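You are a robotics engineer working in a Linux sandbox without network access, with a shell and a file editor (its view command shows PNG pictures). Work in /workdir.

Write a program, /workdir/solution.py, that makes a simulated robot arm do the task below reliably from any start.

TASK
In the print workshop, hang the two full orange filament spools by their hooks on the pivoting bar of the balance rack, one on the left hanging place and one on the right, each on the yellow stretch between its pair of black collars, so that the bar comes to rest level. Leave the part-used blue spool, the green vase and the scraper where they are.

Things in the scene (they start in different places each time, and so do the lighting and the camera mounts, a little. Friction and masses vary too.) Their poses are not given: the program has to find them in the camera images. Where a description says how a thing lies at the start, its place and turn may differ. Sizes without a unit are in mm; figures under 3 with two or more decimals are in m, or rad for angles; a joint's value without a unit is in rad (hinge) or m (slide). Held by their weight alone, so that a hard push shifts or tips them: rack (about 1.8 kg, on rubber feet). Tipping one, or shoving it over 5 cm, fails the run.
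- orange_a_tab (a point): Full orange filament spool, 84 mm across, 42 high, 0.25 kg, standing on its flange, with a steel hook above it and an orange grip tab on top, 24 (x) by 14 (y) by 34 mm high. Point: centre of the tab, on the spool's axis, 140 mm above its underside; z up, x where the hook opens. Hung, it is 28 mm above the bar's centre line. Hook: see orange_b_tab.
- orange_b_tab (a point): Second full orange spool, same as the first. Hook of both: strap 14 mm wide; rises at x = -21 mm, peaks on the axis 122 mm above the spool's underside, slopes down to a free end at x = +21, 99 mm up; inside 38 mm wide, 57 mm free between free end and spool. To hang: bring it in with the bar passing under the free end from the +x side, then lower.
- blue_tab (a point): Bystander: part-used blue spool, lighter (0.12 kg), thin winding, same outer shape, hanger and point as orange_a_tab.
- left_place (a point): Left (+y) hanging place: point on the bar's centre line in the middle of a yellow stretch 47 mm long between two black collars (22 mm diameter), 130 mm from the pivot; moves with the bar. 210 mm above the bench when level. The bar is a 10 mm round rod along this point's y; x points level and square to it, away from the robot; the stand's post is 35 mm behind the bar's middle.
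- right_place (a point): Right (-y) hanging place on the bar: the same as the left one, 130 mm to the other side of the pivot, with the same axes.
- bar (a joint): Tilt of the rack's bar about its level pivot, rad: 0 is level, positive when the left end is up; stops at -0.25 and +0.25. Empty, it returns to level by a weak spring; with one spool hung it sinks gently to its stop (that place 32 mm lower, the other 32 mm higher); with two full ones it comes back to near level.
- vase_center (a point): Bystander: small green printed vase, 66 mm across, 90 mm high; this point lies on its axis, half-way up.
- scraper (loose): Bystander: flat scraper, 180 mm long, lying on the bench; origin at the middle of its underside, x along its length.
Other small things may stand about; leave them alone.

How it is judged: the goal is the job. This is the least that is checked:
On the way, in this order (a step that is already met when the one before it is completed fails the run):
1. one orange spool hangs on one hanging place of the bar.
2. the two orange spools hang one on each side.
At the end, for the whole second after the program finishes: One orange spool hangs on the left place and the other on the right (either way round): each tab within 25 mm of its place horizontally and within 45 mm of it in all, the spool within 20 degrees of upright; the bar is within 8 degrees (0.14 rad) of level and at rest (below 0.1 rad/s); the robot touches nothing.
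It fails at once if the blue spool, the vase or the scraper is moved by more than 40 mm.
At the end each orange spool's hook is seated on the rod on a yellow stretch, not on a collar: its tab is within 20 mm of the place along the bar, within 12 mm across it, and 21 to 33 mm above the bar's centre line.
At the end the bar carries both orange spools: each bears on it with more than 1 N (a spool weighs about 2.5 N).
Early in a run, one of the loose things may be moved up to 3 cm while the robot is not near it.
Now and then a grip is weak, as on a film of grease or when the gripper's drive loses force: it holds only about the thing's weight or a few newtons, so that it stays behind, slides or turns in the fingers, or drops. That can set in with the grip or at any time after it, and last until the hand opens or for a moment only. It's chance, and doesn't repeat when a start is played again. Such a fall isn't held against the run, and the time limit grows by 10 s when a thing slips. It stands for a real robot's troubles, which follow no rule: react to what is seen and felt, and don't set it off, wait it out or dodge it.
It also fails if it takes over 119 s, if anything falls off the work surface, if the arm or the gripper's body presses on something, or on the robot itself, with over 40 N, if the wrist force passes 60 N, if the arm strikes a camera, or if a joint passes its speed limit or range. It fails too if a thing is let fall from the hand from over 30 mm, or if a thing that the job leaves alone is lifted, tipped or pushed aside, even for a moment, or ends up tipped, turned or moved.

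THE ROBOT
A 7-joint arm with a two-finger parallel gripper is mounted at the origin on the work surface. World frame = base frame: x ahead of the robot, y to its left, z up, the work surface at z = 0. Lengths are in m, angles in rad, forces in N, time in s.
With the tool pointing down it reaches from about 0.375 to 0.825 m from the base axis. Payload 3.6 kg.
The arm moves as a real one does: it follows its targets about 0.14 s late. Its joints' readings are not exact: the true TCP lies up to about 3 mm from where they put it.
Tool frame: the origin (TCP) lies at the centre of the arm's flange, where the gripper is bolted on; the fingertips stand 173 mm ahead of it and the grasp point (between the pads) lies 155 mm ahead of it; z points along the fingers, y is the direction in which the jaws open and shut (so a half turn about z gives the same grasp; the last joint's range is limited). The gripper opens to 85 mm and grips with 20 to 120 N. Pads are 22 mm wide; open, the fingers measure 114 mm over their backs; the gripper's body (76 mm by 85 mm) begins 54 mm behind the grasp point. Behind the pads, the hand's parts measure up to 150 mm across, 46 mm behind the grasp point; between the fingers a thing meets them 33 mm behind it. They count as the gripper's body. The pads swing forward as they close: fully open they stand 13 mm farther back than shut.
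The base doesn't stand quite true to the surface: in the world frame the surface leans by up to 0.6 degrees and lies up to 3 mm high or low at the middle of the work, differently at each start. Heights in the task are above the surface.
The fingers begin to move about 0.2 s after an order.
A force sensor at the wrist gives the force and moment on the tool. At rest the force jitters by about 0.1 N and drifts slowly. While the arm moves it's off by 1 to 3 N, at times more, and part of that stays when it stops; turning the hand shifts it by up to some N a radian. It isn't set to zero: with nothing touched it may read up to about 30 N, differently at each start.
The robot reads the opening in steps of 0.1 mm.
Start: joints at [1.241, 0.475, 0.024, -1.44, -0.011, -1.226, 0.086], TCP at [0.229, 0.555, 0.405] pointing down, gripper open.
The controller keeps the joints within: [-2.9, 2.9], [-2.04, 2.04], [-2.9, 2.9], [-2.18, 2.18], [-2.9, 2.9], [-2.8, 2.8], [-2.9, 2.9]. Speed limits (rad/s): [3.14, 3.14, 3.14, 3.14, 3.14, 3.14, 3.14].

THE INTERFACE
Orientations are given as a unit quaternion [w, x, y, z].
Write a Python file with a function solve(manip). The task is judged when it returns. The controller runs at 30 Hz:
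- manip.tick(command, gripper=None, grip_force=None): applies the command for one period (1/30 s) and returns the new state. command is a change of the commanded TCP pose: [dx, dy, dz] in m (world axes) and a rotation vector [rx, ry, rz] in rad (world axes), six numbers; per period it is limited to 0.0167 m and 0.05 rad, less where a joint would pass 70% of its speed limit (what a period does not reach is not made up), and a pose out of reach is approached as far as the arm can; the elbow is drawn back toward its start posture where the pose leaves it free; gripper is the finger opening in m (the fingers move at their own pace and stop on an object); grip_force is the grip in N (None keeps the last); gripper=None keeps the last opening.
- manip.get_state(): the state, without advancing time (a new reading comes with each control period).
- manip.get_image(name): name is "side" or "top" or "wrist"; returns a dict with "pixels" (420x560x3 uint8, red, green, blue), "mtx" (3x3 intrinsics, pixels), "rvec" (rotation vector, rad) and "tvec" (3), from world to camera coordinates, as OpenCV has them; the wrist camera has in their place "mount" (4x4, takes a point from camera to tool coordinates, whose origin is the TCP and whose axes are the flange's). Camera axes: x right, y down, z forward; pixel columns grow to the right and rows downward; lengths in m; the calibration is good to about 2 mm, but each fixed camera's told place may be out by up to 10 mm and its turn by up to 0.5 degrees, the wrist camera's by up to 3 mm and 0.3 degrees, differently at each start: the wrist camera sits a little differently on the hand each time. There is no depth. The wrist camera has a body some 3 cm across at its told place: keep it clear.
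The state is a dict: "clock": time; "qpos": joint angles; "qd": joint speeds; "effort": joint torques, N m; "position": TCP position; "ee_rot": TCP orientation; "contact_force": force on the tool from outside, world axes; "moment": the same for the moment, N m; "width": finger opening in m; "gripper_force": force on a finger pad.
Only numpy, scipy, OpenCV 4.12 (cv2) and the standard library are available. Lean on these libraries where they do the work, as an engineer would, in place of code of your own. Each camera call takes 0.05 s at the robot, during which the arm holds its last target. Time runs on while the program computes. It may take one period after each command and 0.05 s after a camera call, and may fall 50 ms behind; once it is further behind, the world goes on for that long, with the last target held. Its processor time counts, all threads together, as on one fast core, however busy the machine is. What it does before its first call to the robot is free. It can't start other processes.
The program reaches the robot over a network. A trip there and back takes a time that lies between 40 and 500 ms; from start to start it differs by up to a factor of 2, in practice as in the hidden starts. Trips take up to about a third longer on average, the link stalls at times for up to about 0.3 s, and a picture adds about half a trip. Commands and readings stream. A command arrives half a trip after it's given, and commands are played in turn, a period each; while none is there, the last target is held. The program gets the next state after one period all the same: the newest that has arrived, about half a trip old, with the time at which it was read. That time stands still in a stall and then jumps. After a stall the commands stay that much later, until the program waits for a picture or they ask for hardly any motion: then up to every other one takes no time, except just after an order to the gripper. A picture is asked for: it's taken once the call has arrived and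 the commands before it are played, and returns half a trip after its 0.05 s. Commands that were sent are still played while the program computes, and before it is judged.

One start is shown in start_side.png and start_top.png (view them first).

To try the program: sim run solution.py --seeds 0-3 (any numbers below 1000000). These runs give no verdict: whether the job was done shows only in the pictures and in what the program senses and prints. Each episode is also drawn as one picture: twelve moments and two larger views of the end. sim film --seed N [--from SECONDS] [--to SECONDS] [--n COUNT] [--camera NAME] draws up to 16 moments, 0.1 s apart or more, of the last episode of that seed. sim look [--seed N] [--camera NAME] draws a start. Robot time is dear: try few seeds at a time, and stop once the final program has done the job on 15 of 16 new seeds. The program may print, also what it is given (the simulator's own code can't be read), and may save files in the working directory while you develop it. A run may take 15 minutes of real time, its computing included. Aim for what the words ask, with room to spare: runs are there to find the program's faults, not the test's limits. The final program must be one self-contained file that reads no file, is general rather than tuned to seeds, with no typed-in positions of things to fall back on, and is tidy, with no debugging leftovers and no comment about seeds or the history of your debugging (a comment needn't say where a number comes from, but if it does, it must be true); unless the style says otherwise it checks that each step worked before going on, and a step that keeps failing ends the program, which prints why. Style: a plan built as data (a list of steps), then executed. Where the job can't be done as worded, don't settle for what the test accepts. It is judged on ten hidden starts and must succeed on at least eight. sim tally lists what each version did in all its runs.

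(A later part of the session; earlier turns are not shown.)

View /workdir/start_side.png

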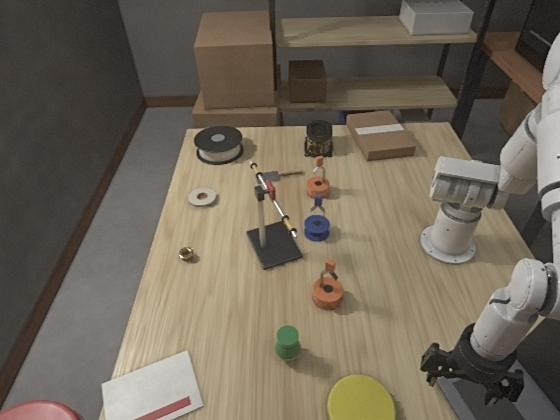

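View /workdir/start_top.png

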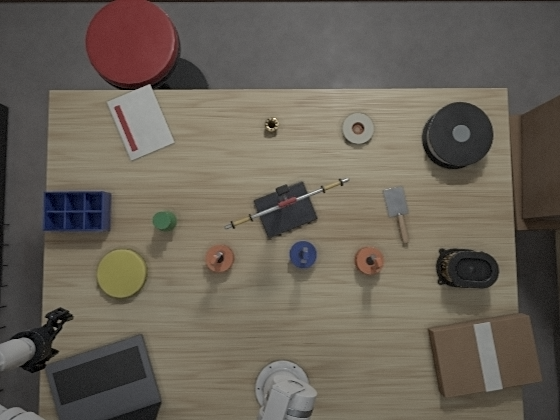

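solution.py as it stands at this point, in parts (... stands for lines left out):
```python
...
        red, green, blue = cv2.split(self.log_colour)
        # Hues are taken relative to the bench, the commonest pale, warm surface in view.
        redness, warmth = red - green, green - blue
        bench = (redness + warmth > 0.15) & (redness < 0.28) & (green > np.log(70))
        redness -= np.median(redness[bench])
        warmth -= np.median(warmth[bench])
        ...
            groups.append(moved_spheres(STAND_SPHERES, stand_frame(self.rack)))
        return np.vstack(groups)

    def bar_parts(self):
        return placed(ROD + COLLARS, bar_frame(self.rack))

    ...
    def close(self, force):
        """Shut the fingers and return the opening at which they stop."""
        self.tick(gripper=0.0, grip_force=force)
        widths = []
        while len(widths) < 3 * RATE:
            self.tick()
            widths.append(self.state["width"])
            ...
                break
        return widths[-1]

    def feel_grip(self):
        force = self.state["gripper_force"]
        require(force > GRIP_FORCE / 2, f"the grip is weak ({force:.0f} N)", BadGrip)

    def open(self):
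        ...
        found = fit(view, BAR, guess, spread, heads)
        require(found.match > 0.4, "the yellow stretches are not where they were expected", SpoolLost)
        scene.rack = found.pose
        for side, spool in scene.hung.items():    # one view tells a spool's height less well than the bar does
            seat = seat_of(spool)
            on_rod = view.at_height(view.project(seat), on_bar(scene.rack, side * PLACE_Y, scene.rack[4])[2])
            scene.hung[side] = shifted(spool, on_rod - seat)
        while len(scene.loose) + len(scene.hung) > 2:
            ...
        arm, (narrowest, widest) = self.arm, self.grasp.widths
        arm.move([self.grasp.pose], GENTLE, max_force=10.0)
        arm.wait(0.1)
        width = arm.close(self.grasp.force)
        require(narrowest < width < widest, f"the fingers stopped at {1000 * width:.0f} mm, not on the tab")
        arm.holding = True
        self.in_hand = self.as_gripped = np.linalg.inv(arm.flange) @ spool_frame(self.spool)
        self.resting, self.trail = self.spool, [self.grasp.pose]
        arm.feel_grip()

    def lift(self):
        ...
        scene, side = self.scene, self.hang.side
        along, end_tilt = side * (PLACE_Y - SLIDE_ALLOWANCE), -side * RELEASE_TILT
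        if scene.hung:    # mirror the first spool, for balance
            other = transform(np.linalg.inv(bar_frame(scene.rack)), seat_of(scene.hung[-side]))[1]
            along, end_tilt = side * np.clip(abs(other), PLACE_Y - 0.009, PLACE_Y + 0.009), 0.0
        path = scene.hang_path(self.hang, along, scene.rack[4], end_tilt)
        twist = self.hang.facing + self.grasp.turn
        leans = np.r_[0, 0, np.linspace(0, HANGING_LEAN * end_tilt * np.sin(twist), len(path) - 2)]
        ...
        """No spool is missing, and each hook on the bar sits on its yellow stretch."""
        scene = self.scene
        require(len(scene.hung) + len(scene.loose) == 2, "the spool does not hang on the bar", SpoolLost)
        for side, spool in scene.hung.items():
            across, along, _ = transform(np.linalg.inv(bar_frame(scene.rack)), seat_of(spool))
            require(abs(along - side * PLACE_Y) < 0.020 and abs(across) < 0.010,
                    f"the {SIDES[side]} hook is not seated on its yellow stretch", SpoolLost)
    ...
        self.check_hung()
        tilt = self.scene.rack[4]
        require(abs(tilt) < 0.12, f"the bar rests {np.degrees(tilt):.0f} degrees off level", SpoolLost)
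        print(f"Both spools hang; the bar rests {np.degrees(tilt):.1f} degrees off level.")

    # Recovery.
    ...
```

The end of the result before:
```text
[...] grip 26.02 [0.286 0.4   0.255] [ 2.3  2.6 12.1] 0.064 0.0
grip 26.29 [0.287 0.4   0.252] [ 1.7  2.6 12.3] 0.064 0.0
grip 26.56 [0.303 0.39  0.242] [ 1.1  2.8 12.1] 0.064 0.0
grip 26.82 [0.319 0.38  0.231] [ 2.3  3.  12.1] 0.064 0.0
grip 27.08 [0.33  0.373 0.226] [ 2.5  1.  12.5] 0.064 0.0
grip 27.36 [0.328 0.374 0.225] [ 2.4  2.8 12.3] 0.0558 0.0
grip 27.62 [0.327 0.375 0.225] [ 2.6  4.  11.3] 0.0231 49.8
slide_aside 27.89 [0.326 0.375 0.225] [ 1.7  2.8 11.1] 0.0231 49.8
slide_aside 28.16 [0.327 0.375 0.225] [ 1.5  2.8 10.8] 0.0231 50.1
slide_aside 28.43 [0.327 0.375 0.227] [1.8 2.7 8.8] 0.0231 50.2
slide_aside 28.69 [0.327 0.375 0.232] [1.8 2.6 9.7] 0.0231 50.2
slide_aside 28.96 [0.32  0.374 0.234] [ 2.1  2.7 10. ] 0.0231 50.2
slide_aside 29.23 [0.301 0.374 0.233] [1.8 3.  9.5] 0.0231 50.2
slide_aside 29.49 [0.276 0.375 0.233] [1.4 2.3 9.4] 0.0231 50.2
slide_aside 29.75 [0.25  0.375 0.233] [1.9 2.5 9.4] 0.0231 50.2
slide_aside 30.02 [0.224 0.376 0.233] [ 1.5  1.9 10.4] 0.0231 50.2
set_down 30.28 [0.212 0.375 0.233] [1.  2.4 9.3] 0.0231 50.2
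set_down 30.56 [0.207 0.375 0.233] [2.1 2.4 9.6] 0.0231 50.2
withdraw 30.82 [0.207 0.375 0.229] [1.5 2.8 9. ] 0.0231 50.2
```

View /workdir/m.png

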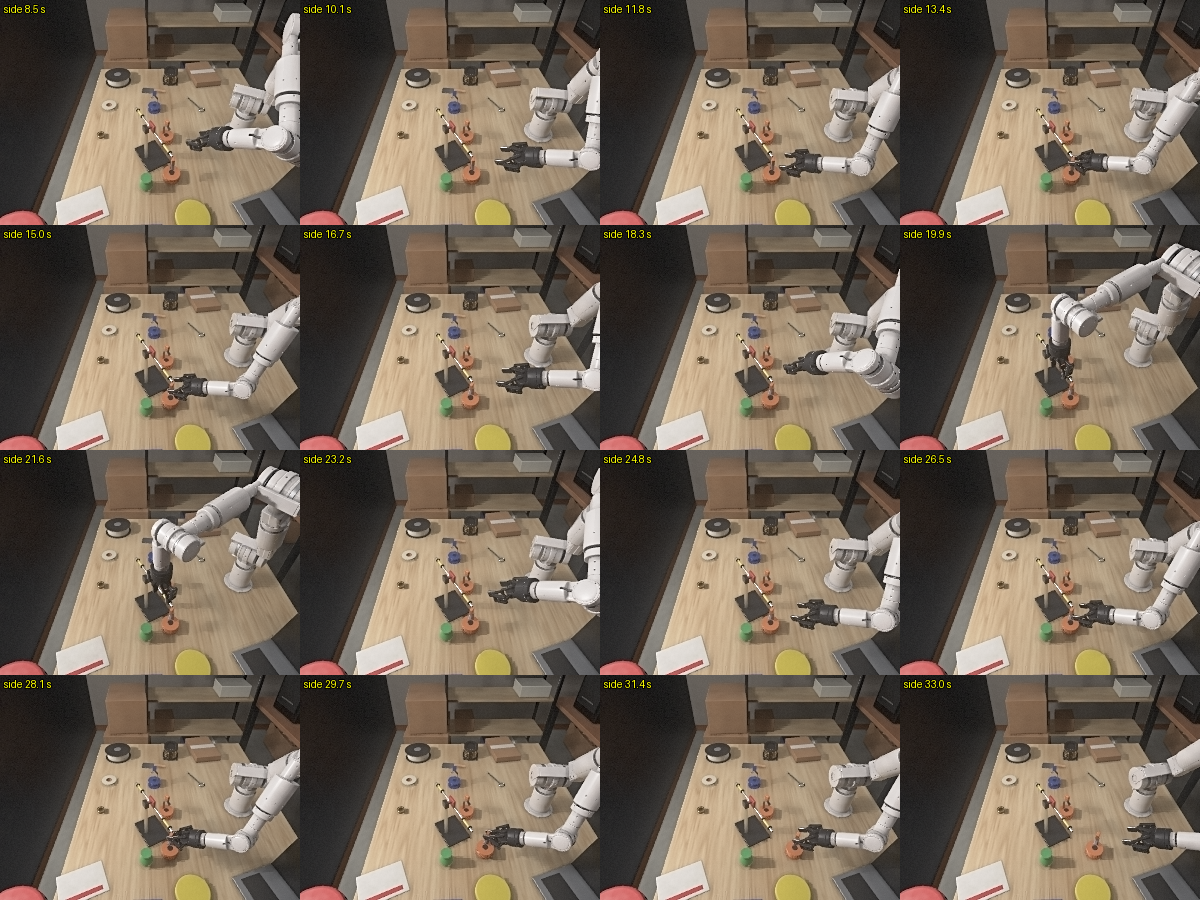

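```bash
cd /workdir; python3 - <<'E'
exec(open('dev/ed.py').read())
between("        widths = []\n","    def feel_grip",'''        width, since = self.state["width"], self.state["clock"]
        for _ in range(3 * RATE):
            self.tick()
            if abs(self.state["width"] - width) > 0.0004:
                width, since = self.state["width"], self.state["clock"]
            elif width < OPENING - 0.01 and self.state["clock"] - since > 0.2:
                break
        return width

    def grips_firmly(self):
        return self.state["gripper_force"] > GRIP_FORCE / 2

''')
rep('''        force = self.state["gripper_force"]
        require(force > GRIP_FORCE / 2, f"the grip is weak ({force:.0f} N)", BadGrip)''','''        require(self.grips_firmly(), f"the grip is weak ({self.state['gripper_force']:.0f} N)", BadGrip)''')
rep("""        width = arm.close(self.grasp.force)
""","""        width = arm.close(self.grasp.force)
        if narrowest < width < widest and not arm.grips_firmly():
            print(f"{arm.state['clock']:.1f} s, grip: it feels weak, gripping again")
            arm.open()
            width = arm.close(self.grasp.force)
""")
rep("redness + warmth > 0.15","redness + warmth > 0.12")
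rep("""        print(f"Both spools hang; the bar rests {np.degrees(tilt):.1f} degrees off level.")""","""        offsets = ", ".join(f"{name} {1000 * self.scene.hook_offset(side)[1]:+.0f} mm" for side, name in SIDES.items())
        print(f"Both spools hang ({offsets} along the bar), {np.degrees(tilt):.1f} degrees off level.")""")
rep("""        for side, spool in scene.hung.items():
            across, along, _ = transform(np.linalg.inv(bar_frame(scene.rack)), seat_of(spool))
            require(abs(along - side * PLACE_Y) < 0.020 and""","""        for side in scene.hung:
            across, along = scene.hook_offset(side)
            require(abs(along) < 0.020 and""")
rep("""            other = transform(np.linalg.inv(bar_frame(scene.rack)), seat_of(scene.hung[-side]))[1]
            along, end_tilt = side * np.clip(abs(other), PLACE_Y - 0.009, PLACE_Y + 0.009), 0.0
""","""            along, end_tilt = side * PLACE_Y - np.clip(scene.hook_offset(-side)[1], -0.009, 0.009), 0.0
""")
rep('''    def bar_parts(self):''','''    def hook_offset(self, side):
        """(across, along) the bar from the middle of a place to the hook that hangs there."""
        return transform(np.linalg.inv(bar_frame(self.rack)), seat_of(self.hung[side]))[:2] - [0, side * PLACE_Y]

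    def bar_parts(self):''')
save()
E
awk 'length>120{print FILENAME": "FNR": "length}' solution.py; wc -l solution.py; sed -n '1,110p' solution.py; sed -n '/^# -* planning/,/^# -* arm/p' solution.py
```

```bash
cd /workdir; sed -n '/^# -* arm/,$p' solution.py
```

```text
solution.py: 689: 124
1401 solution.py
"""Hang the two orange spools on the balance rack, one on each side.

Things are found by fitting their drawn outlines to colour maps of the camera
pictures. The job is a list of steps (see the end of the file); each step checks
its own result, and a failed step hands over to a list of recovery steps.

Poses: a spool's is [x, y, z, yaw, roll, pitch] of its tab, the rack's is
[x, y, z, yaw, tilt] of the middle of its bar when level, and the hand's is
[x, y, z, yaw, lean] of its grasp point (lean is about the jaw axis, 0 is down).
"""
from collections import Counter, namedtuple
from itertools import combinations, product
from operator import itemgetter

import cv2
import numpy as np
from scipy.optimize import approx_fprime, least_squares
from scipy.sparse.csgraph import dijkstra
from scipy.spatial.distance import cdist
from scipy.spatial.transform import Rotation

cv2.setNumThreads(1)

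# Spool, in the frame of its tab.
TAB_HEIGHT = 0.140
TAB_HALF = np.array([0.012, 0.007, 0.017])
SPOOL_RADIUS = 0.042
FLANGE_Z = -0.098
BODY_Z = -0.119
HOOK_X, HOOK_PEAK_Z, HOOK_END_Z = 0.0215, -0.018, -0.041
HUNG_HEIGHT = 0.028          # tab above the bar when the hook is seated
THREAD_RISE = 0.036          # how much higher it is while the bar passes under the free end
VASE_RADIUS, VASE_HEIGHT = 0.033, 0.090

# Rack.
BAR_HEIGHT = 0.210
BAR_HALF = 0.178
BAR_STOP = 0.25
PIVOT_RISE = 0.020           # the pivot above the bar's centre line
PLACE_Y = 0.130
STRETCH_HALF = 0.0235
SIDES = {1: "left", -1: "right"}

# Arm and hand.
RATE = 30
GRASP_Z = 0.155              # grasp point ahead of the flange
CAMERA_X = 0.084             # wrist camera beside the hand's axis
WRIST_BEHIND = 0.298         # wrist centre behind the grasp point
SHOULDER = np.array([0.0, 0.0, 0.248])
UPPER_ARM, FOREARM = 0.489, 0.396
REACH = (0.43, 0.865)        # shoulder to wrist centre
MAX_TWIST = 2.6              # of the last joint
OPENING = 0.064
GRIP_FORCE = 50.0
RIGHTING_FORCE = 100.0       # holds a spool sideways by its tab
GRIP_ABOVE_TAB = 0.004

# Motion.
SAFE_HEIGHT = 0.31           # a grasp point this high passes over everything
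CLEAR_HEIGHT = 0.325         # a spool whose tab is this high passes over the other spools
SWING_HEIGHT = 0.42          # and this high over the rack as well
FIRST_LIFT = 0.022
SLIDE_LIFT = 0.008           # for moving a spool a short way, perhaps from under the bar
RELEASE_TILT = 0.22          # the first spool is let go just short of the bar's stop,
SLIDE_ALLOWANCE = 0.003      # a little uphill, as it tends to slide down the tilted rod,
HANGING_LEAN = 0.28          # and leaning by this share of the tilt, as it will hang
FAST, CARRY, GENTLE, SLOW = 0.45, 0.28, 0.12, 0.05
TURN_SPEED = 1.35
MAX_FAILURES = 4

UP = np.array([0.0, 0.0, 1.0])


class StepFailed(Exception):
    """A step's check did not pass."""


class SpoolLost(StepFailed):
    """The spool is not where it was thought to be."""


class BadGrip(StepFailed):
    """The spool is not held firmly, or not as it was gripped."""


class Toppled(StepFailed):
    """The spool lies on its side."""


class TabBlocked(StepFailed):
    """The tab of the lying spool is out of reach, or too close to something."""


class Stuck(StepFailed):
    """The standing spool's tab cannot be reached from any side."""


class NoRoom(StepFailed):
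    """The spool stands too close to something for the grip that hanging needs."""


def require(condition, reason, failure=StepFailed):
    if not condition:
        raise failure(reason)


# ---------------------------------------------------------------- geometry

def frame(rotation, origin):
    matrix = np.eye(4)
# ---------------------------------------------------------------- planning
# Obstacles are spheres, rows of [x, y, z, radius]. Costs are in metres of travel.

first = itemgetter(0)


def spheres(points, radius):
    return np.c_[points, np.full(len(points), radius)]


SPOOL_SPHERES = np.vstack([spheres(circle(0.022, 10) + (FLANGE_Z - 0.020) * UP, 0.022),
                           spheres(np.outer([-0.080, -0.060, -0.040], UP), 0.024),
                           spheres(np.outer([-0.015, -0.005, 0.003], UP), 0.015)])
VASE_SPHERES = spheres(np.vstack([circle(0.014, 6) + z * UP for z in (-0.025, 0, 0.028)]), 0.020)
BAR_SPHERES = np.vstack([spheres(np.outer(np.linspace(-0.170, 0.170, 35), [0, 1, 0]), 0.007),
                         spheres(np.array([points.mean(0) for points, _ in COLLARS]), 0.012),
                         spheres(box([0, 0.015, 0.012], [0, 0, 0.014])[:4], 0.020)])
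STAND_SPHERES = spheres(np.outer(np.linspace(-0.20, 0.025, 12), UP) + [0.035, 0, 0], 0.020)
COLLISION = 100.0
LEG_COST = 0.2                           # for stopping and starting again
WAYS_IN = ((0.10, False, 0.0), (0.07, False, 0.15), (0.115, True, 0.3))    # standoff, endwise, cost
ANY_TAB_WIDTH = (0.011, 0.030)
HANGING_TURNS = (np.pi / 2, -np.pi / 2)  # jaws across the bar: they centre the hook and miss the collars
Grasp = namedtuple("Grasp", "pose turn widths force")    # turn: the hand's yaw against the spool's
# facing: the hook's yaw against the rack's; endwise: the hook comes over the bar's end, not from beside it.
Hang = namedtuple("Hang", "side facing standoff endwise")


def moved_spheres(local, matrix):
    return np.c_[transform(matrix, local[:, :3]), local[:, 3]]


def outside_distance(excess):
    """Distance from a box, given how far a point exceeds its half sizes on each axis."""
    return np.linalg.norm(np.maximum(excess, 0), axis=-1)


def spool_clearance(tabs, obstacles):
    """Gap between the obstacles and an upright spool with its tab at each point."""
    offsets = obstacles[:, :3] - tabs[:, None]
    radial, height = np.hypot(offsets[..., 0], offsets[..., 1]), offsets[..., 2]
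    gaps = [outside_distance(np.stack([radial - radius, np.maximum(low - height, height - high)], -1))
            for radius, low, high in ((SPOOL_RADIUS, -TAB_HEIGHT, FLANGE_Z), (0.024, FLANGE_Z, TAB_HALF[2]))]
    return (np.min(gaps, axis=0) - obstacles[:, 3]).min(1)


def hand_clearance(points, pose, width, obstacles):
    """Gap between the obstacles and the hand, turned as in `pose`, with its grasp point at each point."""
    local = (obstacles[:, :3] - points[:, None]) @ hand_rotation(pose).as_matrix() + GRASP_Z * UP
    gaps = [outside_distance(np.abs(local - centre) - half) for half, centre in HAND_BOXES + finger_boxes(width)]
    return (np.min(gaps, axis=0) - obstacles[:, 3]).min(1)


def sampled(corners, spacing=0.012):
    return np.vstack([np.linspace(a[:3], b[:3], 2 + int(np.linalg.norm(b[:3] - a[:3]) / spacing))
                      for a, b in zip(corners, corners[1:])])


def crowding(gaps, least=0.005):
    """Cost of passing with these gaps: small when they are wide, prohibitive below `least`."""
    tightness = ramp(gaps, 0.045, 0) ** 2
    return 0.04 * tightness.sum() + 4 * tightness.max() ** 2 + COLLISION * (gaps.min() < least)


class Scene:
    """What is known of the bench, and the choices made from it."""

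    def __init__(self):
        self.rack = None
        self.floor = None
        self.bystanders = []     # [model, pose]
        self.loose = []          # orange spools on the bench, but for the one being handled
        self.hung = {}           # side: spool

    def obstacles(self, rack=True, loose=True):
        groups = [np.array([[0.0, 0.0, 0.1, 0.12]])]    # the robot's base
        for model, pose in self.bystanders:
            groups.append((VASE_SPHERES if model is VASE else SPOOL_SPHERES) + np.r_[pose[:3], 0])
        for spool in [*(self.loose if loose else []), *self.hung.values()]:
            groups.append(moved_spheres(SPOOL_SPHERES, spool_frame(spool)))
        if rack:
            groups.append(moved_spheres(BAR_SPHERES, bar_frame(self.rack)))
            groups.append(moved_spheres(STAND_SPHERES, stand_frame(self.rack)))
        return np.vstack(groups)

    def hook_offset(self, side):
        """(across, along) the bar from the middle of a place to the hook that hangs there."""
        return transform(np.linalg.inv(bar_frame(self.rack)), seat_of(self.hung[side]))[:2] - [0, side * PLACE_Y]

    def bar_parts(self):
        return placed(ROD + COLLARS, bar_frame(self.rack))

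    def hiders(self, view):
        """Parts that may stand between a camera and the spool being handled."""
        others = [*self.loose, *self.hung.values(), *(pose for model, pose in self.bystanders if model is not VASE)]
        return self.bar_parts() + [part for pose in others for part in draw_spool(pose, view)]

    def track(self, view):
        """Follow the standing things that a close view shows, in case they were moved."""
        standing = [*self.bystanders, *([ORANGE_SPOOL, pose] for pose in self.loose)]
        for model, pose in standing:
            if view.shows(pose[:3], 30) and view.shows(pose[:3] * [1, 1, 0], 50):
                spread = np.r_[0.02, 0.02, np.zeros(len(pose) - 2)]
                found = fit(view, model, search(view, model, pose, 0.04), spread, self.bar_parts(), (2.0,))
                if found.match > 0.75:
                    pose[:] = found.pose

    def viewpoint(self, spool, preferred):
        """Hand pose for a slanting look at a spool, past the rack, from near a preferred bearing."""
        obstacles, yaw = self.obstacles(), bearing(spool)
        options = []
        for angle in np.radians([-90, -60, -30, 0, 30, 60, 90]):
            eye = spool[:3] + 0.15 * heading(yaw + angle) + 0.02 * heading(yaw)
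            pose = hand_pose(at_level(eye, SAFE_HEIGHT) - CAMERA_X * heading(yaw), yaw)
            sight = sampled([at_level(spool[:3], 0.08), at_level(eye, SAFE_HEIGHT + 0.124)])
            gap = (np.linalg.norm(obstacles[:, :3] - sight[:, None], axis=2) - obstacles[:, 3]).min()
            cost = ramp(gap, 0.05, 0) + 0.3 * abs(np.sin(yaw + angle - preferred)) + COLLISION * (not reachable(pose))
            options.append((cost, pose))
        return min(options, key=first)[1]

    def entry_cost(self, pose):
        """Cost of bringing the open hand down to a grasp, or up from it."""
        corners = [*entry_path(pose), pose]
        if not all(map(reachable, corners)):
            return COLLISION
        parts = transform(flange_frame(pose), np.vstack([box(half, centre) for half, centre in HAND_BOXES]))
        low_over_things = abs(pose[4]) > 1 and (self.floor.room(parts[parts[:, 2] < 0.13]) < 0.02 - SPOOL_RADIUS).any()
        return crowding(hand_clearance(sampled(corners), pose, OPENING, self.obstacles())) + 2 * low_over_things

    def hanging_grasps(self, spool):
        """(cost, grasp) for each free way straight down to a standing spool's tab, across its width."""
        for turn in HANGING_TURNS:
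            pose = hand_pose(spool[:3] + GRIP_ABOVE_TAB * UP, spool[3] + turn)
            if (cost := self.entry_cost(pose)) < COLLISION:
                yield cost, Grasp(pose, turn, (0.020, 0.028), GRIP_FORCE)

    def any_grasps(self, spool):
        """(cost, grasp) for each free way to a standing spool's tab, from any side and at any lean."""
        for turn, lean in product(np.radians(np.arange(0, 360, 22.5)), (0, 0.45, -0.45, 0.8, -0.8, 1.05, -1.05, 1.3, -1.3)):
            pose = hand_pose(spool[:3], spool[3] + turn, lean)
            if (cost := self.entry_cost(pose) + 0.5 * abs(lean) + 0.4 * abs(np.sin(2 * turn))) < COLLISION:
                yield cost, Grasp(pose, turn, ANY_TAB_WIDTH, GRIP_FORCE)

    def held_cost(self, spool, grasp, hands):
        """Cost of taking a spool, however it is held, through hand poses."""
        if not all(map(reachable, hands)):
            return COLLISION
        obstacles, gaps = self.obstacles(), []
        in_hand = np.linalg.inv(flange_frame(grasp.pose)) @ spool_frame(spool)
        for hand in hands:
            own = moved_spheres(SPOOL_SPHERES, flange_frame(hand) @ in_hand)
            gaps.append(min(hand_clearance(hand[None, :3], hand, grasp.widths[1], obstacles)[0],
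                            (cdist(own[:, :3], obstacles[:, :3]) - own[:, 3:] - obstacles[:, 3]).min()))
        return crowding(np.array(gaps), least=min(0.005, gaps[0] - 0.001))

    def lying_grasps(self, spool):
        """(cost, grasp) for each free way to a lying spool's tab, leaning in from beyond it."""
        for lean, turn in product((0.8, 0.55, 0.3, 0.0), (0.0, np.pi)):
            pose = hand_pose(spool[:3], spool[3] + turn, -np.cos(turn) * lean)
            if (cost := self.entry_cost(pose) + 0.8 - lean) < COLLISION:
                yield cost, Grasp(pose, turn, ANY_TAB_WIDTH, RIGHTING_FORCE)

    def landing(self, high, lean):
        """Hand pose, with a given lean, that stands the raised spool on free bench, or None."""
        obstacles, options = self.obstacles(), []
        spots = transform(stand_frame(self.rack), list(product((-0.14, -0.20, -0.26), np.linspace(-0.3, 0.3, 9), (0,))))
        for spot in spots:
            tab = at_level(spot, TAB_HEIGHT + 0.001)
            if self.floor.room(tab) > 0.01 and reachable(hand_pose(tab, bearing(tab))):
                cost = crowding(spool_clearance(sampled([tab, at_level(tab, SWING_HEIGHT)]), obstacles))
                for yaw in np.radians(np.arange(0, 360, 30)):
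                    pose = hand_pose(tab, yaw, lean)
                    options.append((cost + np.linalg.norm(tab[:2] - high[:2]) + 0.1 * abs(pose[3] - high[3]), pose))
        best_cost, best = COLLISION, None
        for cost, pose in sorted(options, key=first):
            if cost > best_cost:
                break
            above = at_level(pose, SWING_HEIGHT)
            low_parts = sampled([pose, backed_off(pose, WRIST_BEHIND + 0.1)], 0.05)
            if not reachable(pose) or (self.floor.room(low_parts[low_parts[:, 2] < 0.22]) < 0).any():
                continue
            cost += self.entry_cost(pose) + crowding(hand_clearance(sampled([pose, above]), pose, OPENING, obstacles))
            if cost < best_cost and all(map(reachable, np.linspace(high, above, 10))):
                best_cost, best = cost, pose
        return best

    def choose_righting(self, spool):
        """(grasp, hand poses) that raise a lying spool, swing it upright and stand it down, or None."""
        for _, grasp in sorted(self.lying_grasps(spool), key=first):
            lifted, lifts = shifted(grasp.pose, FIRST_LIFT * UP), []
            for shift in np.vstack([np.zeros(3), circle(0.05, 8), circle(0.10, 8)]):
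                out = shifted(lifted, shift)
                high = at_level(out, SWING_HEIGHT)
                cost = self.held_cost(spool, grasp, [*np.linspace(lifted, out, 4), *np.linspace(out, high, 14)])
                lifts.append((cost + 3 * np.linalg.norm(shift), out, high))
            cost, out, high = min(lifts, key=first)
            down = self.landing(high, high[4] + np.cos(grasp.turn) * np.pi / 2) if cost < COLLISION else None
            if down is not None:
                return grasp, [lifted, out, high, at_level(down, SWING_HEIGHT), down]
        return None

    def choose_turn(self, spool):
        """(grasp, change of hand pose) that turn a lying spool, held by its rims, to free its tab; or None."""
        body, options = body_of(spool), []
        grasps = []
        for turn, lean in product(HANGING_TURNS, (0.0, 0.4, -0.4)):
            pose = backed_off(hand_pose(body, spool[3] + turn, lean), SPOOL_RADIUS + 0.002)
            if (cost := self.entry_cost(pose) + abs(lean)) < COLLISION:
                grasps.append((cost, Grasp(pose, turn, (0.037, 0.046), GRIP_FORCE)))
        for shift, swing in product(np.vstack([np.zeros(3), circle(0.05, 6), circle(0.10, 6)]), np.arange(-3, 4) * 0.6):
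            if self.floor.room(body + shift) > 0:
                options += [(cost + 5 * np.linalg.norm(shift) + 0.2 * abs(swing), grasp, np.r_[shift, swing, 0])
                            for cost, grasp in grasps]
        for _, grasp, change in sorted(options, key=first):
            lifted = shifted(grasp.pose, SLIDE_LIFT * UP)
            turned = moved_with(spool, grasp.pose, grasp.pose + change)
            if (any(cost < 2 for cost, _ in self.lying_grasps(turned))
                    and self.held_cost(spool, grasp, np.linspace(lifted, lifted + change, 10)) < COLLISION
                    and self.entry_cost(grasp.pose + change) < COLLISION and self.choose_righting(turned)):
                return grasp, change
        return None

    def hang_path(self, hang, along, start_tilt, end_tilt):
        """Places of the hook's seat: beside the bar, around it, on it, and down with it."""
        place = on_bar(self.rack, along, start_tilt)
        opening = heading(self.rack[3] + hang.facing)
        if hang.endwise:    # keep the riser a little farther from the collar
            place = place - 0.005 * opening
            beside = on_bar(self.rack, along + hang.side * hang.standoff, start_tilt) - 0.005 * opening
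        else:
            beside = place - hang.standoff * opening
        sinking = [on_bar(self.rack, along, tilt) for tilt in np.linspace(start_tilt, end_tilt, 4)]
        return [beside + THREAD_RISE * UP, place + THREAD_RISE * UP, *sinking]

    def hangs(self, side, second):
        """(cost, hang) for bringing a hook to one place from the front, from behind or over the end."""
        obstacles = self.obstacles(rack=False, loose=second == bool(self.hung))
        tilts = (side * BAR_STOP, 0.0) if second else (0.0, -side * BAR_STOP)
        for facing, (standoff, endwise, effort) in product((0.0, np.pi), WAYS_IN):
            hang = Hang(side, facing, standoff, endwise)
            tabs = sampled(self.hang_path(hang, side * PLACE_Y, *tilts)) + HUNG_HEIGHT * UP
            cost = crowding(spool_clearance(tabs, obstacles)) + 0.1 * facing + effort
            if reachable(hand_pose(at_level(tabs[0], CLEAR_HEIGHT), bearing(tabs[0]))):
                yield cost, hang

    def choose_hang(self, spool):
        """The cheapest pair of a grasp and a way to the bar, or None."""
        grasps = list(self.hanging_grasps(spool))
        options = []
        for side in set(SIDES) - set(self.hung):
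            later = 0.0
            for other in self.loose:
                later = np.linalg.norm(other[:2] - on_bar(self.rack, -side * PLACE_Y, 0)[:2])
                later += min(cost for cost, _ in self.hangs(-side, True))
            for (grasp_cost, grasp), (hang_cost, hang) in product(grasps, self.hangs(side, bool(self.hung))):
                beside = self.hang_path(hang, side * PLACE_Y, self.rack[4], 0)[0]
                goal = hand_pose(beside + (HUNG_HEIGHT + GRIP_ABOVE_TAB) * UP, self.rack[3] + hang.facing + grasp.turn)
                twist = abs(goal[3] - grasp.pose[3]) + abs(grasp.pose[3] - bearing(grasp.pose))
                camera_sees_bar = not hang.endwise or side * np.sin(hang.facing + grasp.turn) < 0
                if reachable(goal) and camera_sees_bar and hang_cost < COLLISION:
                    options.append((grasp_cost + hang_cost + 0.05 * twist + later, grasp, hang, goal))
        best_cost, best = np.inf, None
        for cost, grasp, hang, goal in sorted(options, key=first):
            if cost + np.linalg.norm(goal[:2] - spool[:2]) + LEG_COST < best_cost:
                carry_cost, _ = self.carry_path(shifted(grasp.pose, FIRST_LIFT * UP), goal)
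                if carry_cost < COLLISION and cost + carry_cost < best_cost:
                    best_cost, best = cost + carry_cost, (grasp, hang)
        return best

    def low_move_cost(self, corners, pose):
        """Cost of taking a just lifted spool through these grasp points without turning the hand."""
        points, obstacles = sampled(corners), self.obstacles()
        gaps = np.minimum(spool_clearance(points - GRIP_ABOVE_TAB * UP, obstacles),
                          hand_clearance(points, pose, 2 * TAB_HALF[0], obstacles))
        cost = crowding(gaps, least=min(0.005, gaps[0] - 0.001)) + np.linalg.norm(corners[-1][:2] - pose[:2])
        low = points[(points[:, 2] < pose[2] + 0.02) & (np.linalg.norm(points[:, :2] - pose[:2], axis=1) > 0.01)]
        return cost + 0.05 * (self.floor.room(low) < 0).sum() + COLLISION * (not all(map(reachable, corners)))

    def choose_slide(self, spool):
        """(grasp, change of hand pose) that slide a hemmed-in spool to bare bench with room around it; or None."""
        spots = []
        for shift in np.vstack([circle(radius, 12) for radius in (0.05, 0.085, 0.12, 0.16)]):
            if self.floor.room(spool[:3] + shift) > 0.008:
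                # The spool may turn in the fingers, so it is to have room whichever way it ends up.
                room = max(min((cost for cost, _ in self.hanging_grasps(shifted(spool, shift) + [0, 0, 0, turn, 0, 0])),
                               default=COLLISION) for turn in (0, np.pi / 2))
                way = sampled([spool, shifted(spool, shift)])[2:]
                spots.append((room + 3 * np.linalg.norm(shift) + 0.3 * (self.floor.room(way) < -0.01).sum(), shift))
        options = [(grasp_cost + spot_cost, grasp, np.r_[shift, 0, 0])
                   for (grasp_cost, grasp), (spot_cost, shift) in product(self.any_grasps(spool), spots)]
        best_cost, best = COLLISION, None
        for cost, grasp, change in sorted(options, key=first)[:150]:
            if cost < best_cost:
                lifted = shifted(grasp.pose, SLIDE_LIFT * UP)
                cost += self.held_cost(spool, grasp, [grasp.pose, *np.linspace(lifted, lifted + change, 8)])
                if (cost := cost + self.entry_cost(grasp.pose + change)) < best_cost:
                    best_cost, best = cost, (grasp, change)
        return best

    def level_route(self, start, goal):
        """(cost, corners) of the best way for a carried spool between two grasp points of one height."""
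        obstacles = self.obstacles()
        around = [(x, y, 0) for x, y in [*product((-0.12, -0.24), (-0.29, -0.13, 0, 0.13, 0.29)),
                                         *product((0.11,), (-0.29, 0.29))]]
        vias = [at_level(point, goal[2]) for point in transform(stand_frame(self.rack), around)]
        nodes = [start, goal, *(via for via in vias if reachable(hand_pose(via, bearing(via))))]
        costs = np.zeros((len(nodes), len(nodes)))
        for i, j in combinations(range(len(nodes)), 2):
            points = sampled([nodes[i], nodes[j]])
            gaps = spool_clearance(points - GRIP_ABOVE_TAB * UP, obstacles)
            over_things = 0.015 * (self.floor.room(points) < 0).sum()
            costs[i, j] = LEG_COST + np.linalg.norm(nodes[i] - nodes[j]) + crowding(gaps) + over_things
        totals, previous = dijkstra(costs, directed=False, indices=1, return_predecessors=True)
        route = [0]
        while route[-1] != 1:
            route.append(previous[route[-1]])
        return totals[0], [nodes[i] for i in route]

    def carry_path(self, start, goal):
        """(cost, hand poses) that take a just lifted spool out from under the bar, up, and over to `goal`."""
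        options = []
        for height in {goal[2], max(goal[2], CLEAR_HEIGHT + GRIP_ABOVE_TAB)}:
            exits = [[shifted(start, shift), at_level(shifted(start, shift), height)]
                     for shift in np.vstack([np.zeros(3), circle(0.035, 8), circle(0.07, 8)])]
            costs = [self.low_move_cost([start, *corners], start) + 0.1 * (index > 0)
                     for index, corners in enumerate(exits)]
            low, high = exits[int(np.argmin(costs))]
            cost, route = self.level_route(high[:3], at_level(goal[:3], height))
            lengths = np.cumsum(np.linalg.norm(np.diff(route, axis=0), axis=1) + 1e-6)
            turning = [np.r_[point, start[3:] + (goal[3:] - start[3:]) * length / lengths[-1]]
                       for point, length in zip(route[1:], lengths)]
            options.append((min(costs) + cost + 2 * (height - goal[2]), [low, high, *turning, goal]))
        return min(options, key=first)


def entry_path(pose):
    """Hand poses from the safe height down to where the last look before a grasp is taken."""
    far = backed_off(pose, 0.13 if pose[4] else 0.06)
    return [at_safe_height(far), far, backed_off(pose, 0.06)]


# --------------------------------------------------------------------- arm
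```

```text
# --------------------------------------------------------------------- arm

class Arm:
    """Smooth, guarded moves of the hand, and pictures taken at rest."""

    def __init__(self, manip):
        self.manip = manip
        self.state = manip.get_state()
        self.holding = False
        self.pose = np.zeros(5)
        self.synchronise()

    def measured_flange(self):
        return frame(Rotation.from_quat(self.state["ee_rot"], scalar_first=True), self.state["position"])

    def synchronise(self):
        """At rest, take the measured pose as the one that the next move starts from."""
        self.flange = self.measured_flange()
        jaw_axis, finger_axis = self.flange[:3, 1], self.flange[:3, 2]
        yaw = bearing(jaw_axis) + np.pi / 2
        lean = np.arctan2(finger_axis @ heading(yaw), -finger_axis[2])
        self.pose = hand_pose(transform(self.flange, GRASP_Z * UP), yaw, lean)

    def tick(self, command=(0,) * 6, **gripper):
        self.state = self.manip.tick(np.asarray(command, float), **gripper)
        if self.holding and self.state["width"] < 0.010:
            self.holding = False
            raise SpoolLost("the spool slid out of the fingers")

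    def wait(self, seconds):
        for _ in range(round(seconds * RATE)):
            self.tick()

    def move(self, corners, speed, max_force=15.0):
        """Go through the corners in one smooth motion; stop if the hand meets something."""
        corners = np.array([self.pose, *corners])
        legs = np.abs(np.diff(corners, axis=0))
        paces = np.maximum(np.linalg.norm(legs[:, :3], axis=1) / speed, legs[:, 3:].max(1) / TURN_SPEED)
        knots = np.r_[0, np.cumsum(paces + 1e-6)]
        phase = np.linspace(0, 1, int(RATE * (1.57 * knots[-1] + 0.3)) + 1)[1:]
        resting_force = self.state["contact_force"]
        for progress in knots[-1] * (1 - np.cos(np.pi * phase)) / 2:
            self.pose = np.array([np.interp(progress, knots, column) for column in corners.T])
            flange = flange_frame(self.pose)
            turn = Rotation.from_matrix(flange[:3, :3] @ self.flange[:3, :3].T).as_rotvec()
            command, self.flange = np.r_[flange[:3, 3] - self.flange[:3, 3], turn], flange
            self.tick(command)
            force = np.linalg.norm(np.subtract(self.state["contact_force"], resting_force))
            drift = 6.0 * abs(self.pose[3] - corners[0, 3])    # turning the hand shifts the reading
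            require(force < max_force + drift, f"the hand met a force of {force:.0f} N")

    def visit(self, poses, speed, max_force=15.0):
        """Go to each pose in turn, stopping at each."""
        for pose in poses:
            if np.abs(pose - self.pose).max() > 0.003:
                self.move([pose], speed, max_force)

    def travel(self, pose):
        """Rise to the safe height if need be, then cross to a pose."""
        if self.pose[2] < at_safe_height(self.pose)[2] - 0.01:
            self.visit([at_safe_height(self.pose)], FAST)
        self.visit([pose], FAST)

    def settle(self):
        """Come to rest, so that the next move makes up for whatever the last one fell short."""
        self.wait(0.4)
        for _ in range(2 * RATE):
            if self.at_rest():
                break
            self.tick()
        self.synchronise()

    def at_rest(self):
        return np.abs(self.state["qd"]).max() < 0.06

    def close(self, force):
        """Shut the fingers and return the opening at which they stop."""
        self.tick(gripper=0.0, grip_force=force)
        width, since = self.state["width"], self.state["clock"]
        for _ in range(3 * RATE):
            self.tick()
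            if abs(self.state["width"] - width) > 0.0004:
                width, since = self.state["width"], self.state["clock"]
            elif width < OPENING - 0.01 and self.state["clock"] - since > 0.2:
                break
        return width

    def grips_firmly(self):
        return self.state["gripper_force"] > GRIP_FORCE / 2

    def feel_grip(self):
        require(self.grips_firmly(), f"the grip is weak ({self.state['gripper_force']:.0f} N)", BadGrip)

    def open(self):
        self.holding = False
        for _ in range(3 * RATE):
            self.tick(gripper=OPENING)
            if self.state["width"] > OPENING - 0.008:
                return
        raise StepFailed("the fingers did not open")

    def look(self):
        """A wrist view, taken once the arm has come to rest."""
        self.wait(0.4)
        for _ in range(4):
            image = self.manip.get_image("wrist")
            self.tick()
            if self.at_rest():
                break
        self.synchronise()
        fingers = [(box(half, centre), 1.0) for half, centre in finger_boxes(self.state["width"])]
        return View(image, self.flange @ image["mount"], placed(fingers, self.flange))

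    def look_from_top(self):
        image = self.manip.get_image("top")
        to_camera = frame(Rotation.from_rotvec(np.ravel(image["rvec"])), np.ravel(image["tvec"]))
        return View(image, np.linalg.inv(to_camera))


# ------------------------------------------------------------------- steps

class Job:
    """The steps, and what they hand on to each other."""

    SURE_OF_RISER = 120      # pixels of evidence

    def __init__(self, manip):
        self.arm = Arm(manip)
        self.scene = Scene()
        self.parked = self.arm.pose.copy()
        self.spool = None        # the spool being handled
        self.in_hand = None      # its frame in the flange's, as last seen
        self.as_gripped = None   # the same when the fingers closed
        self.evidence = 0.0      # for the way its hook opens
        self.resting = None      # its pose once it is set down
        self.grasp = self.hang = self.slide = self.righting = None
        self.trail = []          # hand poses since the grip, for the way back

    # Looking.

    def survey(self):
        """Find everything in the top view, with the arm out of the way."""
        arm, scene = self.arm, self.scene
        if np.linalg.norm(arm.pose[:2] - self.parked[:2]) > 0.05:
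            arm.travel(at_safe_height(self.parked))
        view = arm.look_from_top()
        if scene.rack is None:
            scene.rack = find_rack(view)
        require(scene.rack is not None, "the rack is not in the top view", SpoolLost)
        flange_height = TAB_HEIGHT + FLANGE_Z
        discs = find_discs(view, "orange", SPOOL_RADIUS, flange_height, 2)
        require(len(discs) == 2, "the top view does not show two orange spools", SpoolLost)
        self.spool, self.evidence = None, 0.0
        scene.loose = [standing_at(disc) for disc in discs]
        scene.floor = Floor(view, discs)
        scene.bystanders = (
            [[BLUE_SPOOL, standing_at(disc)] for disc in find_discs(view, "blue", SPOOL_RADIUS, flange_height, 2)]
            + [[VASE, at_level(disc, VASE_HEIGHT / 2)] for disc in find_discs(view, "green", 0.03, 0.06, 2)])

    def hung_spool(self, view, side):
        """The spool that hangs at a place, or None."""
        rack, fits = self.scene.rack, []
        for tilt in (0.0, -side * BAR_STOP):
            guess = np.r_[on_bar(rack, side * PLACE_Y, tilt) + HUNG_HEIGHT * UP, rack[3], 0, 0]
            parts = placed(ROD + COLLARS, bar_frame(np.r_[rack[:4], tilt]))
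            guess = search(view, ORANGE_SPOOL, guess, 0.02)
            fits.append(fit(view, ORANGE_SPOOL, guess, [0.01, 0.02, 0.02, 0.1, 0.1, 0.1], parts))
        best = max(fits, key=lambda found: found.match)
        across, along, height = transform(np.linalg.inv(stand_frame(rack)), seat_of(best.pose))
        there = abs(across) < 0.02 and abs(along - side * PLACE_Y) < 0.04 and abs(height) < 0.05
        return best.pose if there and best.match > 0.75 else None

    def measure_rack(self):
        """From above the bar, measure its pose and see what hangs on it."""
        arm, scene = self.arm, self.scene
        above = at_level(scene.rack[:3], 0.355) + 0.015 * heading(scene.rack[3])
        arm.travel(hand_pose(above, scene.rack[3]))
        view = arm.look()
        scene.hung = {side: spool for side in SIDES if (spool := self.hung_spool(view, side)) is not None}
        if not scene.hung:
            guess = search(view, BAR, np.r_[scene.rack[:4], 0.0], 0.04, scene.rack[:3])
            spread = [0.02, 0.02, 0.005, 0.1, 0.005]
        elif len(scene.hung) == 1:
            guess = np.r_[scene.rack[:4], -sum(scene.hung) * BAR_STOP]
            spread = [0.005, 0.005, 0.002, 0.02, 0]
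        else:
            guess = np.r_[scene.rack[:4], (scene.hung[1][2] - scene.hung[-1][2]) / (2 * PLACE_Y)]
            spread = [0.005, 0.005, 0.002, 0.02, 0.03]
        heads = [part for spool in scene.hung.values() for part in placed(HEAD_SHAPE, spool_frame(spool))]
        found = fit(view, BAR, guess, spread, heads)
        require(found.match > 0.4, "the yellow stretches are not where they were expected", SpoolLost)
        scene.rack = found.pose
        for side, spool in scene.hung.items():    # one view tells a spool's height less well than the bar does
            seat = seat_of(spool)
            on_rod = view.at_height(view.project(seat), on_bar(scene.rack, side * PLACE_Y, scene.rack[4])[2])
            scene.hung[side] = shifted(spool, on_rod - seat)
        while len(scene.loose) + len(scene.hung) > 2:
            gaps = [min(np.linalg.norm(spool[:2] - hung[:2]) for hung in scene.hung.values()) for spool in scene.loose]
            scene.loose.pop(int(np.argmin(gaps)))
        scene.track(view)

    def see_spool(self, view, guess):
        """Fit the standing spool in a view and add to the evidence for the way its hook opens."""
        hiders = self.scene.hiders(view)
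        found = fit(view, ORANGE_SPOOL, guess, [0.01, 0.01, 0.004, 0.5, 0.05, 0.05], hiders)
        require(found.match > 0.85, "no upright spool is where it was expected", SpoolLost)
        self.spool = found.pose
        self.evidence += riser_evidence(view, self.spool, hiders)
        if self.evidence < 0:
            self.spool, self.evidence = half_turned(self.spool), -self.evidence

    def inspect(self):
        """Take on the loose spool nearest to the bar; find its pose and the way its hook opens."""
        arm, scene = self.arm, self.scene
        if self.spool is None:
            bar = moved_spheres(BAR_SPHERES, bar_frame(scene.rack))[:, :2]
            gaps = [np.linalg.norm(bar - spool[:2], axis=1).min() for spool in scene.loose]
            self.spool = scene.loose.pop(int(np.argmin(gaps)))
        elif self.spool[5] > 1:    # last seen on its side
            self.spool = standing_at(body_of(self.spool))
        preferred = bearing(self.spool)
        for slant in (0.9, -0.9, 0.3):
            arm.travel(scene.viewpoint(self.spool, preferred))
            view = arm.look()
            scene.track(view)
            standing = fit_standing(view, self.spool, scene.hiders(view))
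            if standing.match < 0.92:
                lying = fit_lying(view, self.spool, scene.hiders(view))
                if lying.match > 0.75 and lying.score > standing.score:
                    self.spool = lying.pose
                    raise Toppled("the spool lies on its side")
            self.see_spool(view, standing.pose)
            if self.evidence > self.SURE_OF_RISER:
                return
            preferred = self.spool[3] + slant
        raise StepFailed("cannot tell which way the hook opens")

    def see_held(self, view, play=0.001):
        """Measure the held spool; return how far its hook has shifted in the hand since the last look."""
        expected = spool_pose(self.arm.flange @ self.in_hand)
        found = fit(view, ORANGE_SPOOL, expected, [play, play, 0.02, 0.1, 0.1, 0.1], self.scene.hiders(view))
        require(found.match > 0.75, "the spool is not in the hand as it was gripped", BadGrip)
        self.spool = found.pose
        self.in_hand = np.linalg.inv(self.arm.flange) @ spool_frame(self.spool)
        return np.linalg.norm(seat_of(self.spool) - seat_of(expected))

    def sunk(self):
        """How far the spool has slid down in the fingers."""
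        return self.in_hand[2, 3] - self.as_gripped[2, 3]

    def see_place(self, view, reach):
        """Measure the hanging place next to the held hook, and return its point."""
        scene, along = self.scene, self.hang.side * PLACE_Y
        guess = scene.rack
        if reach:
            guess = search(view, BAR, guess, reach, on_bar(guess, along, guess[4]))
        found = fit(view, BAR, guess, [0.01, 0.01, 0, 0, 0], placed(HEAD_SHAPE, spool_frame(self.spool)))
        require(found.match > 0.4, "the yellow stretch is not by the hook")
        scene.rack = found.pose
        return on_bar(scene.rack, along, scene.rack[4])

    # Picking up.

    def plan_hang(self):
        choice = self.scene.choose_hang(self.spool)
        require(choice is not None, "no free way to grip and hang the spool where it stands", NoRoom)
        self.grasp, self.hang = choice

    def plan_slide(self):
        choice = self.scene.choose_slide(self.spool)
        require(choice is not None, "the hand cannot get at the spool's tab", Stuck)
        self.grasp, self.slide = choice

    def take_other_spool(self):
        """Leave this spool for later: hanging the other one raises the end of the bar above it."""
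        require(self.scene.loose, "the last spool cannot be reached", SpoolLost)
        self.scene.loose.append(self.spool)
        self.spool = self.scene.loose.pop(0)

    def plan_righting(self):
        """Look at the lying spool from over its tab, and choose how to stand it up."""
        self.arm.travel(self.scene.viewpoint(self.spool, self.spool[3] + np.pi / 2))
        view = self.arm.look()
        guess = search(view, LYING_SPOOL, self.spool, 0.04)
        found = fit(view, LYING_SPOOL, guess, LYING_SPREAD, self.scene.hiders(view))
        require(found.match > 0.75, "the lying spool is not where it was seen", SpoolLost)
        self.spool = found.pose
        choice = self.scene.choose_righting(self.spool)
        require(choice is not None, "no free way to stand the spool up as it lies", TabBlocked)
        self.grasp, self.righting = choice

    def plan_turn(self):
        choice = self.scene.choose_turn(self.spool)
        require(choice is not None, "the hand cannot get at the lying spool", SpoolLost)
        self.grasp, self.slide = choice

    def approach(self):
        """Bring the open hand to just short of the tab."""
        above, *down = entry_path(self.grasp.pose)
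        self.arm.tick(gripper=OPENING)
        self.arm.travel(above)
        self.arm.visit(down, CARRY)

    def aim(self):
        """Correct the grasp from a close look."""
        planned = self.spool
        self.see_spool(self.arm.look(), planned)
        offset, turn = self.spool[:3] - planned[:3], wrap(self.spool[3] - planned[3])
        require(np.linalg.norm(offset) < 0.015 and abs(turn) < 0.4, "the close look disagrees with the first")
        self.grasp = self.grasp._replace(pose=self.grasp.pose + np.r_[offset, turn, 0])

    def grip(self):
        arm, (narrowest, widest) = self.arm, self.grasp.widths
        arm.move([self.grasp.pose], GENTLE, max_force=10.0)
        arm.wait(0.1)
        width = arm.close(self.grasp.force)
        if narrowest < width < widest and not arm.grips_firmly():
            print(f"{arm.state['clock']:.1f} s, grip: it feels weak, gripping again")
            arm.open()
            width = arm.close(self.grasp.force)
        require(narrowest < width < widest, f"the fingers stopped at {1000 * width:.0f} mm, not on the tab")
        arm.holding = True
        self.in_hand = self.as_gripped = np.linalg.inv(arm.flange) @ spool_frame(self.spool)
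        self.resting, self.trail = self.spool, [self.grasp.pose]
        arm.feel_grip()

    def lift(self):
        """Raise the spool a little and see that it came along."""
        lifted = shifted(self.grasp.pose, FIRST_LIFT * UP)
        self.arm.move([lifted], GENTLE, max_force=30.0)    # the closing pads press it onto the bench
        slip = self.see_held(self.arm.look(), 0.004)
        require(slip < 0.007, f"the spool slipped {1000 * slip:.0f} mm as it was lifted", BadGrip)
        self.arm.feel_grip()
        self.trail.append(lifted)

    def slide_aside(self):
        """Carry the spool low to where it has more room, to be set down there."""
        pose = self.grasp.pose + self.slide
        self.arm.move([shifted(self.grasp.pose, SLIDE_LIFT * UP)], GENTLE, max_force=30.0)
        self.arm.move([shifted(pose, SLIDE_LIFT * UP)], GENTLE, max_force=30.0)
        self.resting, self.trail = moved_with(self.resting, self.grasp.pose, pose), [pose]

    def settle(self):
        self.arm.settle()

    def stand_up(self):
        """Raise the lying spool and swing it upright over the chosen spot, to be set down there."""
        arm = self.arm
        lifted, *swing, down = self.righting
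        arm.move([lifted], GENTLE, max_force=30.0)
        arm.feel_grip()
        self.follow([lifted, *swing, shifted(down, 0.03 * UP)], CARRY)
        arm.settle()
        self.resting, self.trail = standing_at(down), [down]

    # Hanging.

    def seat_path(self):
        """Hand poses that take the held hook along the chosen way onto the bar."""
        scene, side = self.scene, self.hang.side
        along, end_tilt = side * (PLACE_Y - SLIDE_ALLOWANCE), -side * RELEASE_TILT
        if scene.hung:    # mirror the first spool, for balance
            along, end_tilt = side * PLACE_Y - np.clip(scene.hook_offset(-side)[1], -0.009, 0.009), 0.0
        path = scene.hang_path(self.hang, along, scene.rack[4], end_tilt)
        twist = self.hang.facing + self.grasp.turn
        leans = np.r_[0, 0, np.linspace(0, HANGING_LEAN * end_tilt * np.sin(twist), len(path) - 2)]
        hands = [hand_pose(path[0], scene.rack[3] + twist, lean) for lean in leans]
        return [shifted(hand, point - transform(flange_frame(hand) @ self.in_hand, -HUNG_HEIGHT * UP))
                for hand, point in zip(hands, path)]

    def follow(self, poses, speed):
        """Visit poses, noting each on the trail."""
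        for pose in poses:
            self.arm.visit([pose], speed)
            self.trail.append(pose)

    def carry(self):
        cost, path = self.scene.carry_path(self.arm.pose, self.seat_path()[0])
        require(cost < COLLISION, "no free way to carry the spool to the bar")
        self.follow(path, CARRY)

    def line_up(self):
        """Measure hook and bar in one picture, so that the camera's errors cancel."""
        arm, scene = self.arm, self.scene
        view = arm.look()
        self.see_held(view)
        require(self.sunk() < 0.012, f"the spool has slid {1000 * self.sunk():.0f} mm down in the fingers", BadGrip)
        require(np.hypot(*self.spool[4:]) < 0.15, "the spool has turned in the fingers", BadGrip)
        require(self.evidence + riser_evidence(view, self.spool, scene.bar_parts()) > self.SURE_OF_RISER / 2,
                "the hook seems to open the wrong way")
        self.see_place(view, 0.035)
        self.follow(self.seat_path()[:1], GENTLE)

    def thread(self):
        """Pass the hook's free end over the bar and see that the bar is inside."""
        around = self.seat_path()[1]
        self.arm.move([around], GENTLE, max_force=7.0)
        self.trail.append(around)
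        view = self.arm.look()
        self.see_held(view)
        place = self.see_place(view, 0)
        across, _, height = transform(np.linalg.inv(spool_frame(self.spool)), place)
        require(abs(across) < 0.013 and FLANGE_Z < height < HOOK_PEAK_Z, "the bar is not inside the hook")

    def lower(self):
        """Seat the hook and ride the bar down: nearly to its stop, or back to level."""
        on, *down = self.seat_path()[2:]
        self.arm.move([shifted(on, 0.015 * UP), on, *down], SLOW, max_force=10.0)
        self.arm.wait(0.3)

    def release(self):
        self.arm.open()
        self.spool, self.evidence = None, 0.0

    def check_hung(self):
        """No spool is missing, and each hook on the bar sits on its yellow stretch."""
        scene = self.scene
        require(len(scene.hung) + len(scene.loose) == 2, "the spool does not hang on the bar", SpoolLost)
        for side in scene.hung:
            across, along = scene.hook_offset(side)
            require(abs(along) < 0.020 and abs(across) < 0.010,
                    f"the {SIDES[side]} hook is not seated on its yellow stretch", SpoolLost)

    def check_level(self):
        """Both spools hang and the bar has come to rest level."""
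        for _ in range(5):
            before = self.scene.rack[4]
            self.arm.wait(0.5)
            self.measure_rack()
            if abs(self.scene.rack[4] - before) < 0.015:
                break
        self.check_hung()
        tilt = self.scene.rack[4]
        require(abs(tilt) < 0.12, f"the bar rests {np.degrees(tilt):.0f} degrees off level", SpoolLost)
        offsets = ", ".join(f"{name} {1000 * self.scene.hook_offset(side)[1]:+.0f} mm" for side, name in SIDES.items())
        print(f"Both spools hang ({offsets} along the bar), {np.degrees(tilt):.1f} degrees off level.")

    # Recovery.

    def set_down(self):
        """If the spool is still in the hand, take it back along the trail and stand it down."""
        arm = self.arm
        if not arm.holding:
            return
        lowest, *way = self.trail
        sunk = max(self.sunk(), 0)
        arm.visit([shifted(pose, sunk * UP) for pose in reversed(way)], CARRY)
        self.spool = self.resting
        arm.move([shifted(lowest, (sunk + 0.001) * UP)], SLOW, max_force=20.0)

    def withdraw(self):
        """Open the hand and leave by the way that is known to be free."""
        arm = self.arm
        arm.open()
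        if abs(arm.pose[4]) > 0.1:
            arm.visit([backed_off(arm.pose, 0.13)], CARRY)
        arm.visit([at_level(arm.pose, max(arm.pose[2] + 0.03, at_safe_height(arm.pose)[2]))], CARRY)

    def doubt_spool(self):
        self.evidence = 0.0


# -------------------------------------------------------------------- plan

FIND_ALL = [Job.survey, Job.measure_rack]
HANG_ONE = [Job.inspect, Job.plan_hang, Job.approach, Job.aim, Job.grip, Job.lift, Job.carry, Job.line_up,
            Job.thread, Job.lower, Job.release, Job.withdraw, Job.measure_rack, Job.check_hung]
TAKE_HOLD = [Job.approach, Job.settle, Job.grip]
LET_GO = [Job.set_down, Job.withdraw]
STAND_UP = [Job.doubt_spool, Job.plan_righting, *TAKE_HOLD, Job.stand_up, *LET_GO]
RECOVERY = {
    BadGrip: LET_GO,
    StepFailed: [*LET_GO, Job.doubt_spool],
    SpoolLost: [*LET_GO, *FIND_ALL],
    NoRoom: [Job.doubt_spool, Job.plan_slide, *TAKE_HOLD, Job.slide_aside, *LET_GO],
    Stuck: [Job.take_other_spool],
    Toppled: STAND_UP,
    TabBlocked: [Job.plan_turn, *TAKE_HOLD, Job.slide_aside, *LET_GO, *STAND_UP],
}


def remaining_plan(job):
    """The steps that are still to do, given what hangs on the bar."""
    steps = HANG_ONE * (2 - len(job.scene.hung)) + [Job.check_level]
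    inspected = job.evidence > job.SURE_OF_RISER
    return steps[1:] if inspected else steps


def execute(job, steps, failures):
    """Run a list of steps; return the recovery steps if one fails, else an empty list."""
    for step in steps:
        try:
            step(job)
        except StepFailed as failure:
            failures[step, type(failure)] += 1
            print(f"{job.arm.state['clock']:.1f} s, {step.__name__}: {failure}")
            if failures[step, type(failure)] >= MAX_FAILURES:
                raise StepFailed(f"step '{step.__name__}' keeps failing: {failure}") from failure
            return RECOVERY[type(failure)]
    return []


def solve(manip):
    job, failures = Job(manip), Counter()
    preparation = FIND_ALL
    try:
        while preparation:
            preparation = execute(job, preparation, failures) or execute(job, remaining_plan(job), failures)
    except StepFailed as failure:
        print(f"Giving up: {failure}")
```

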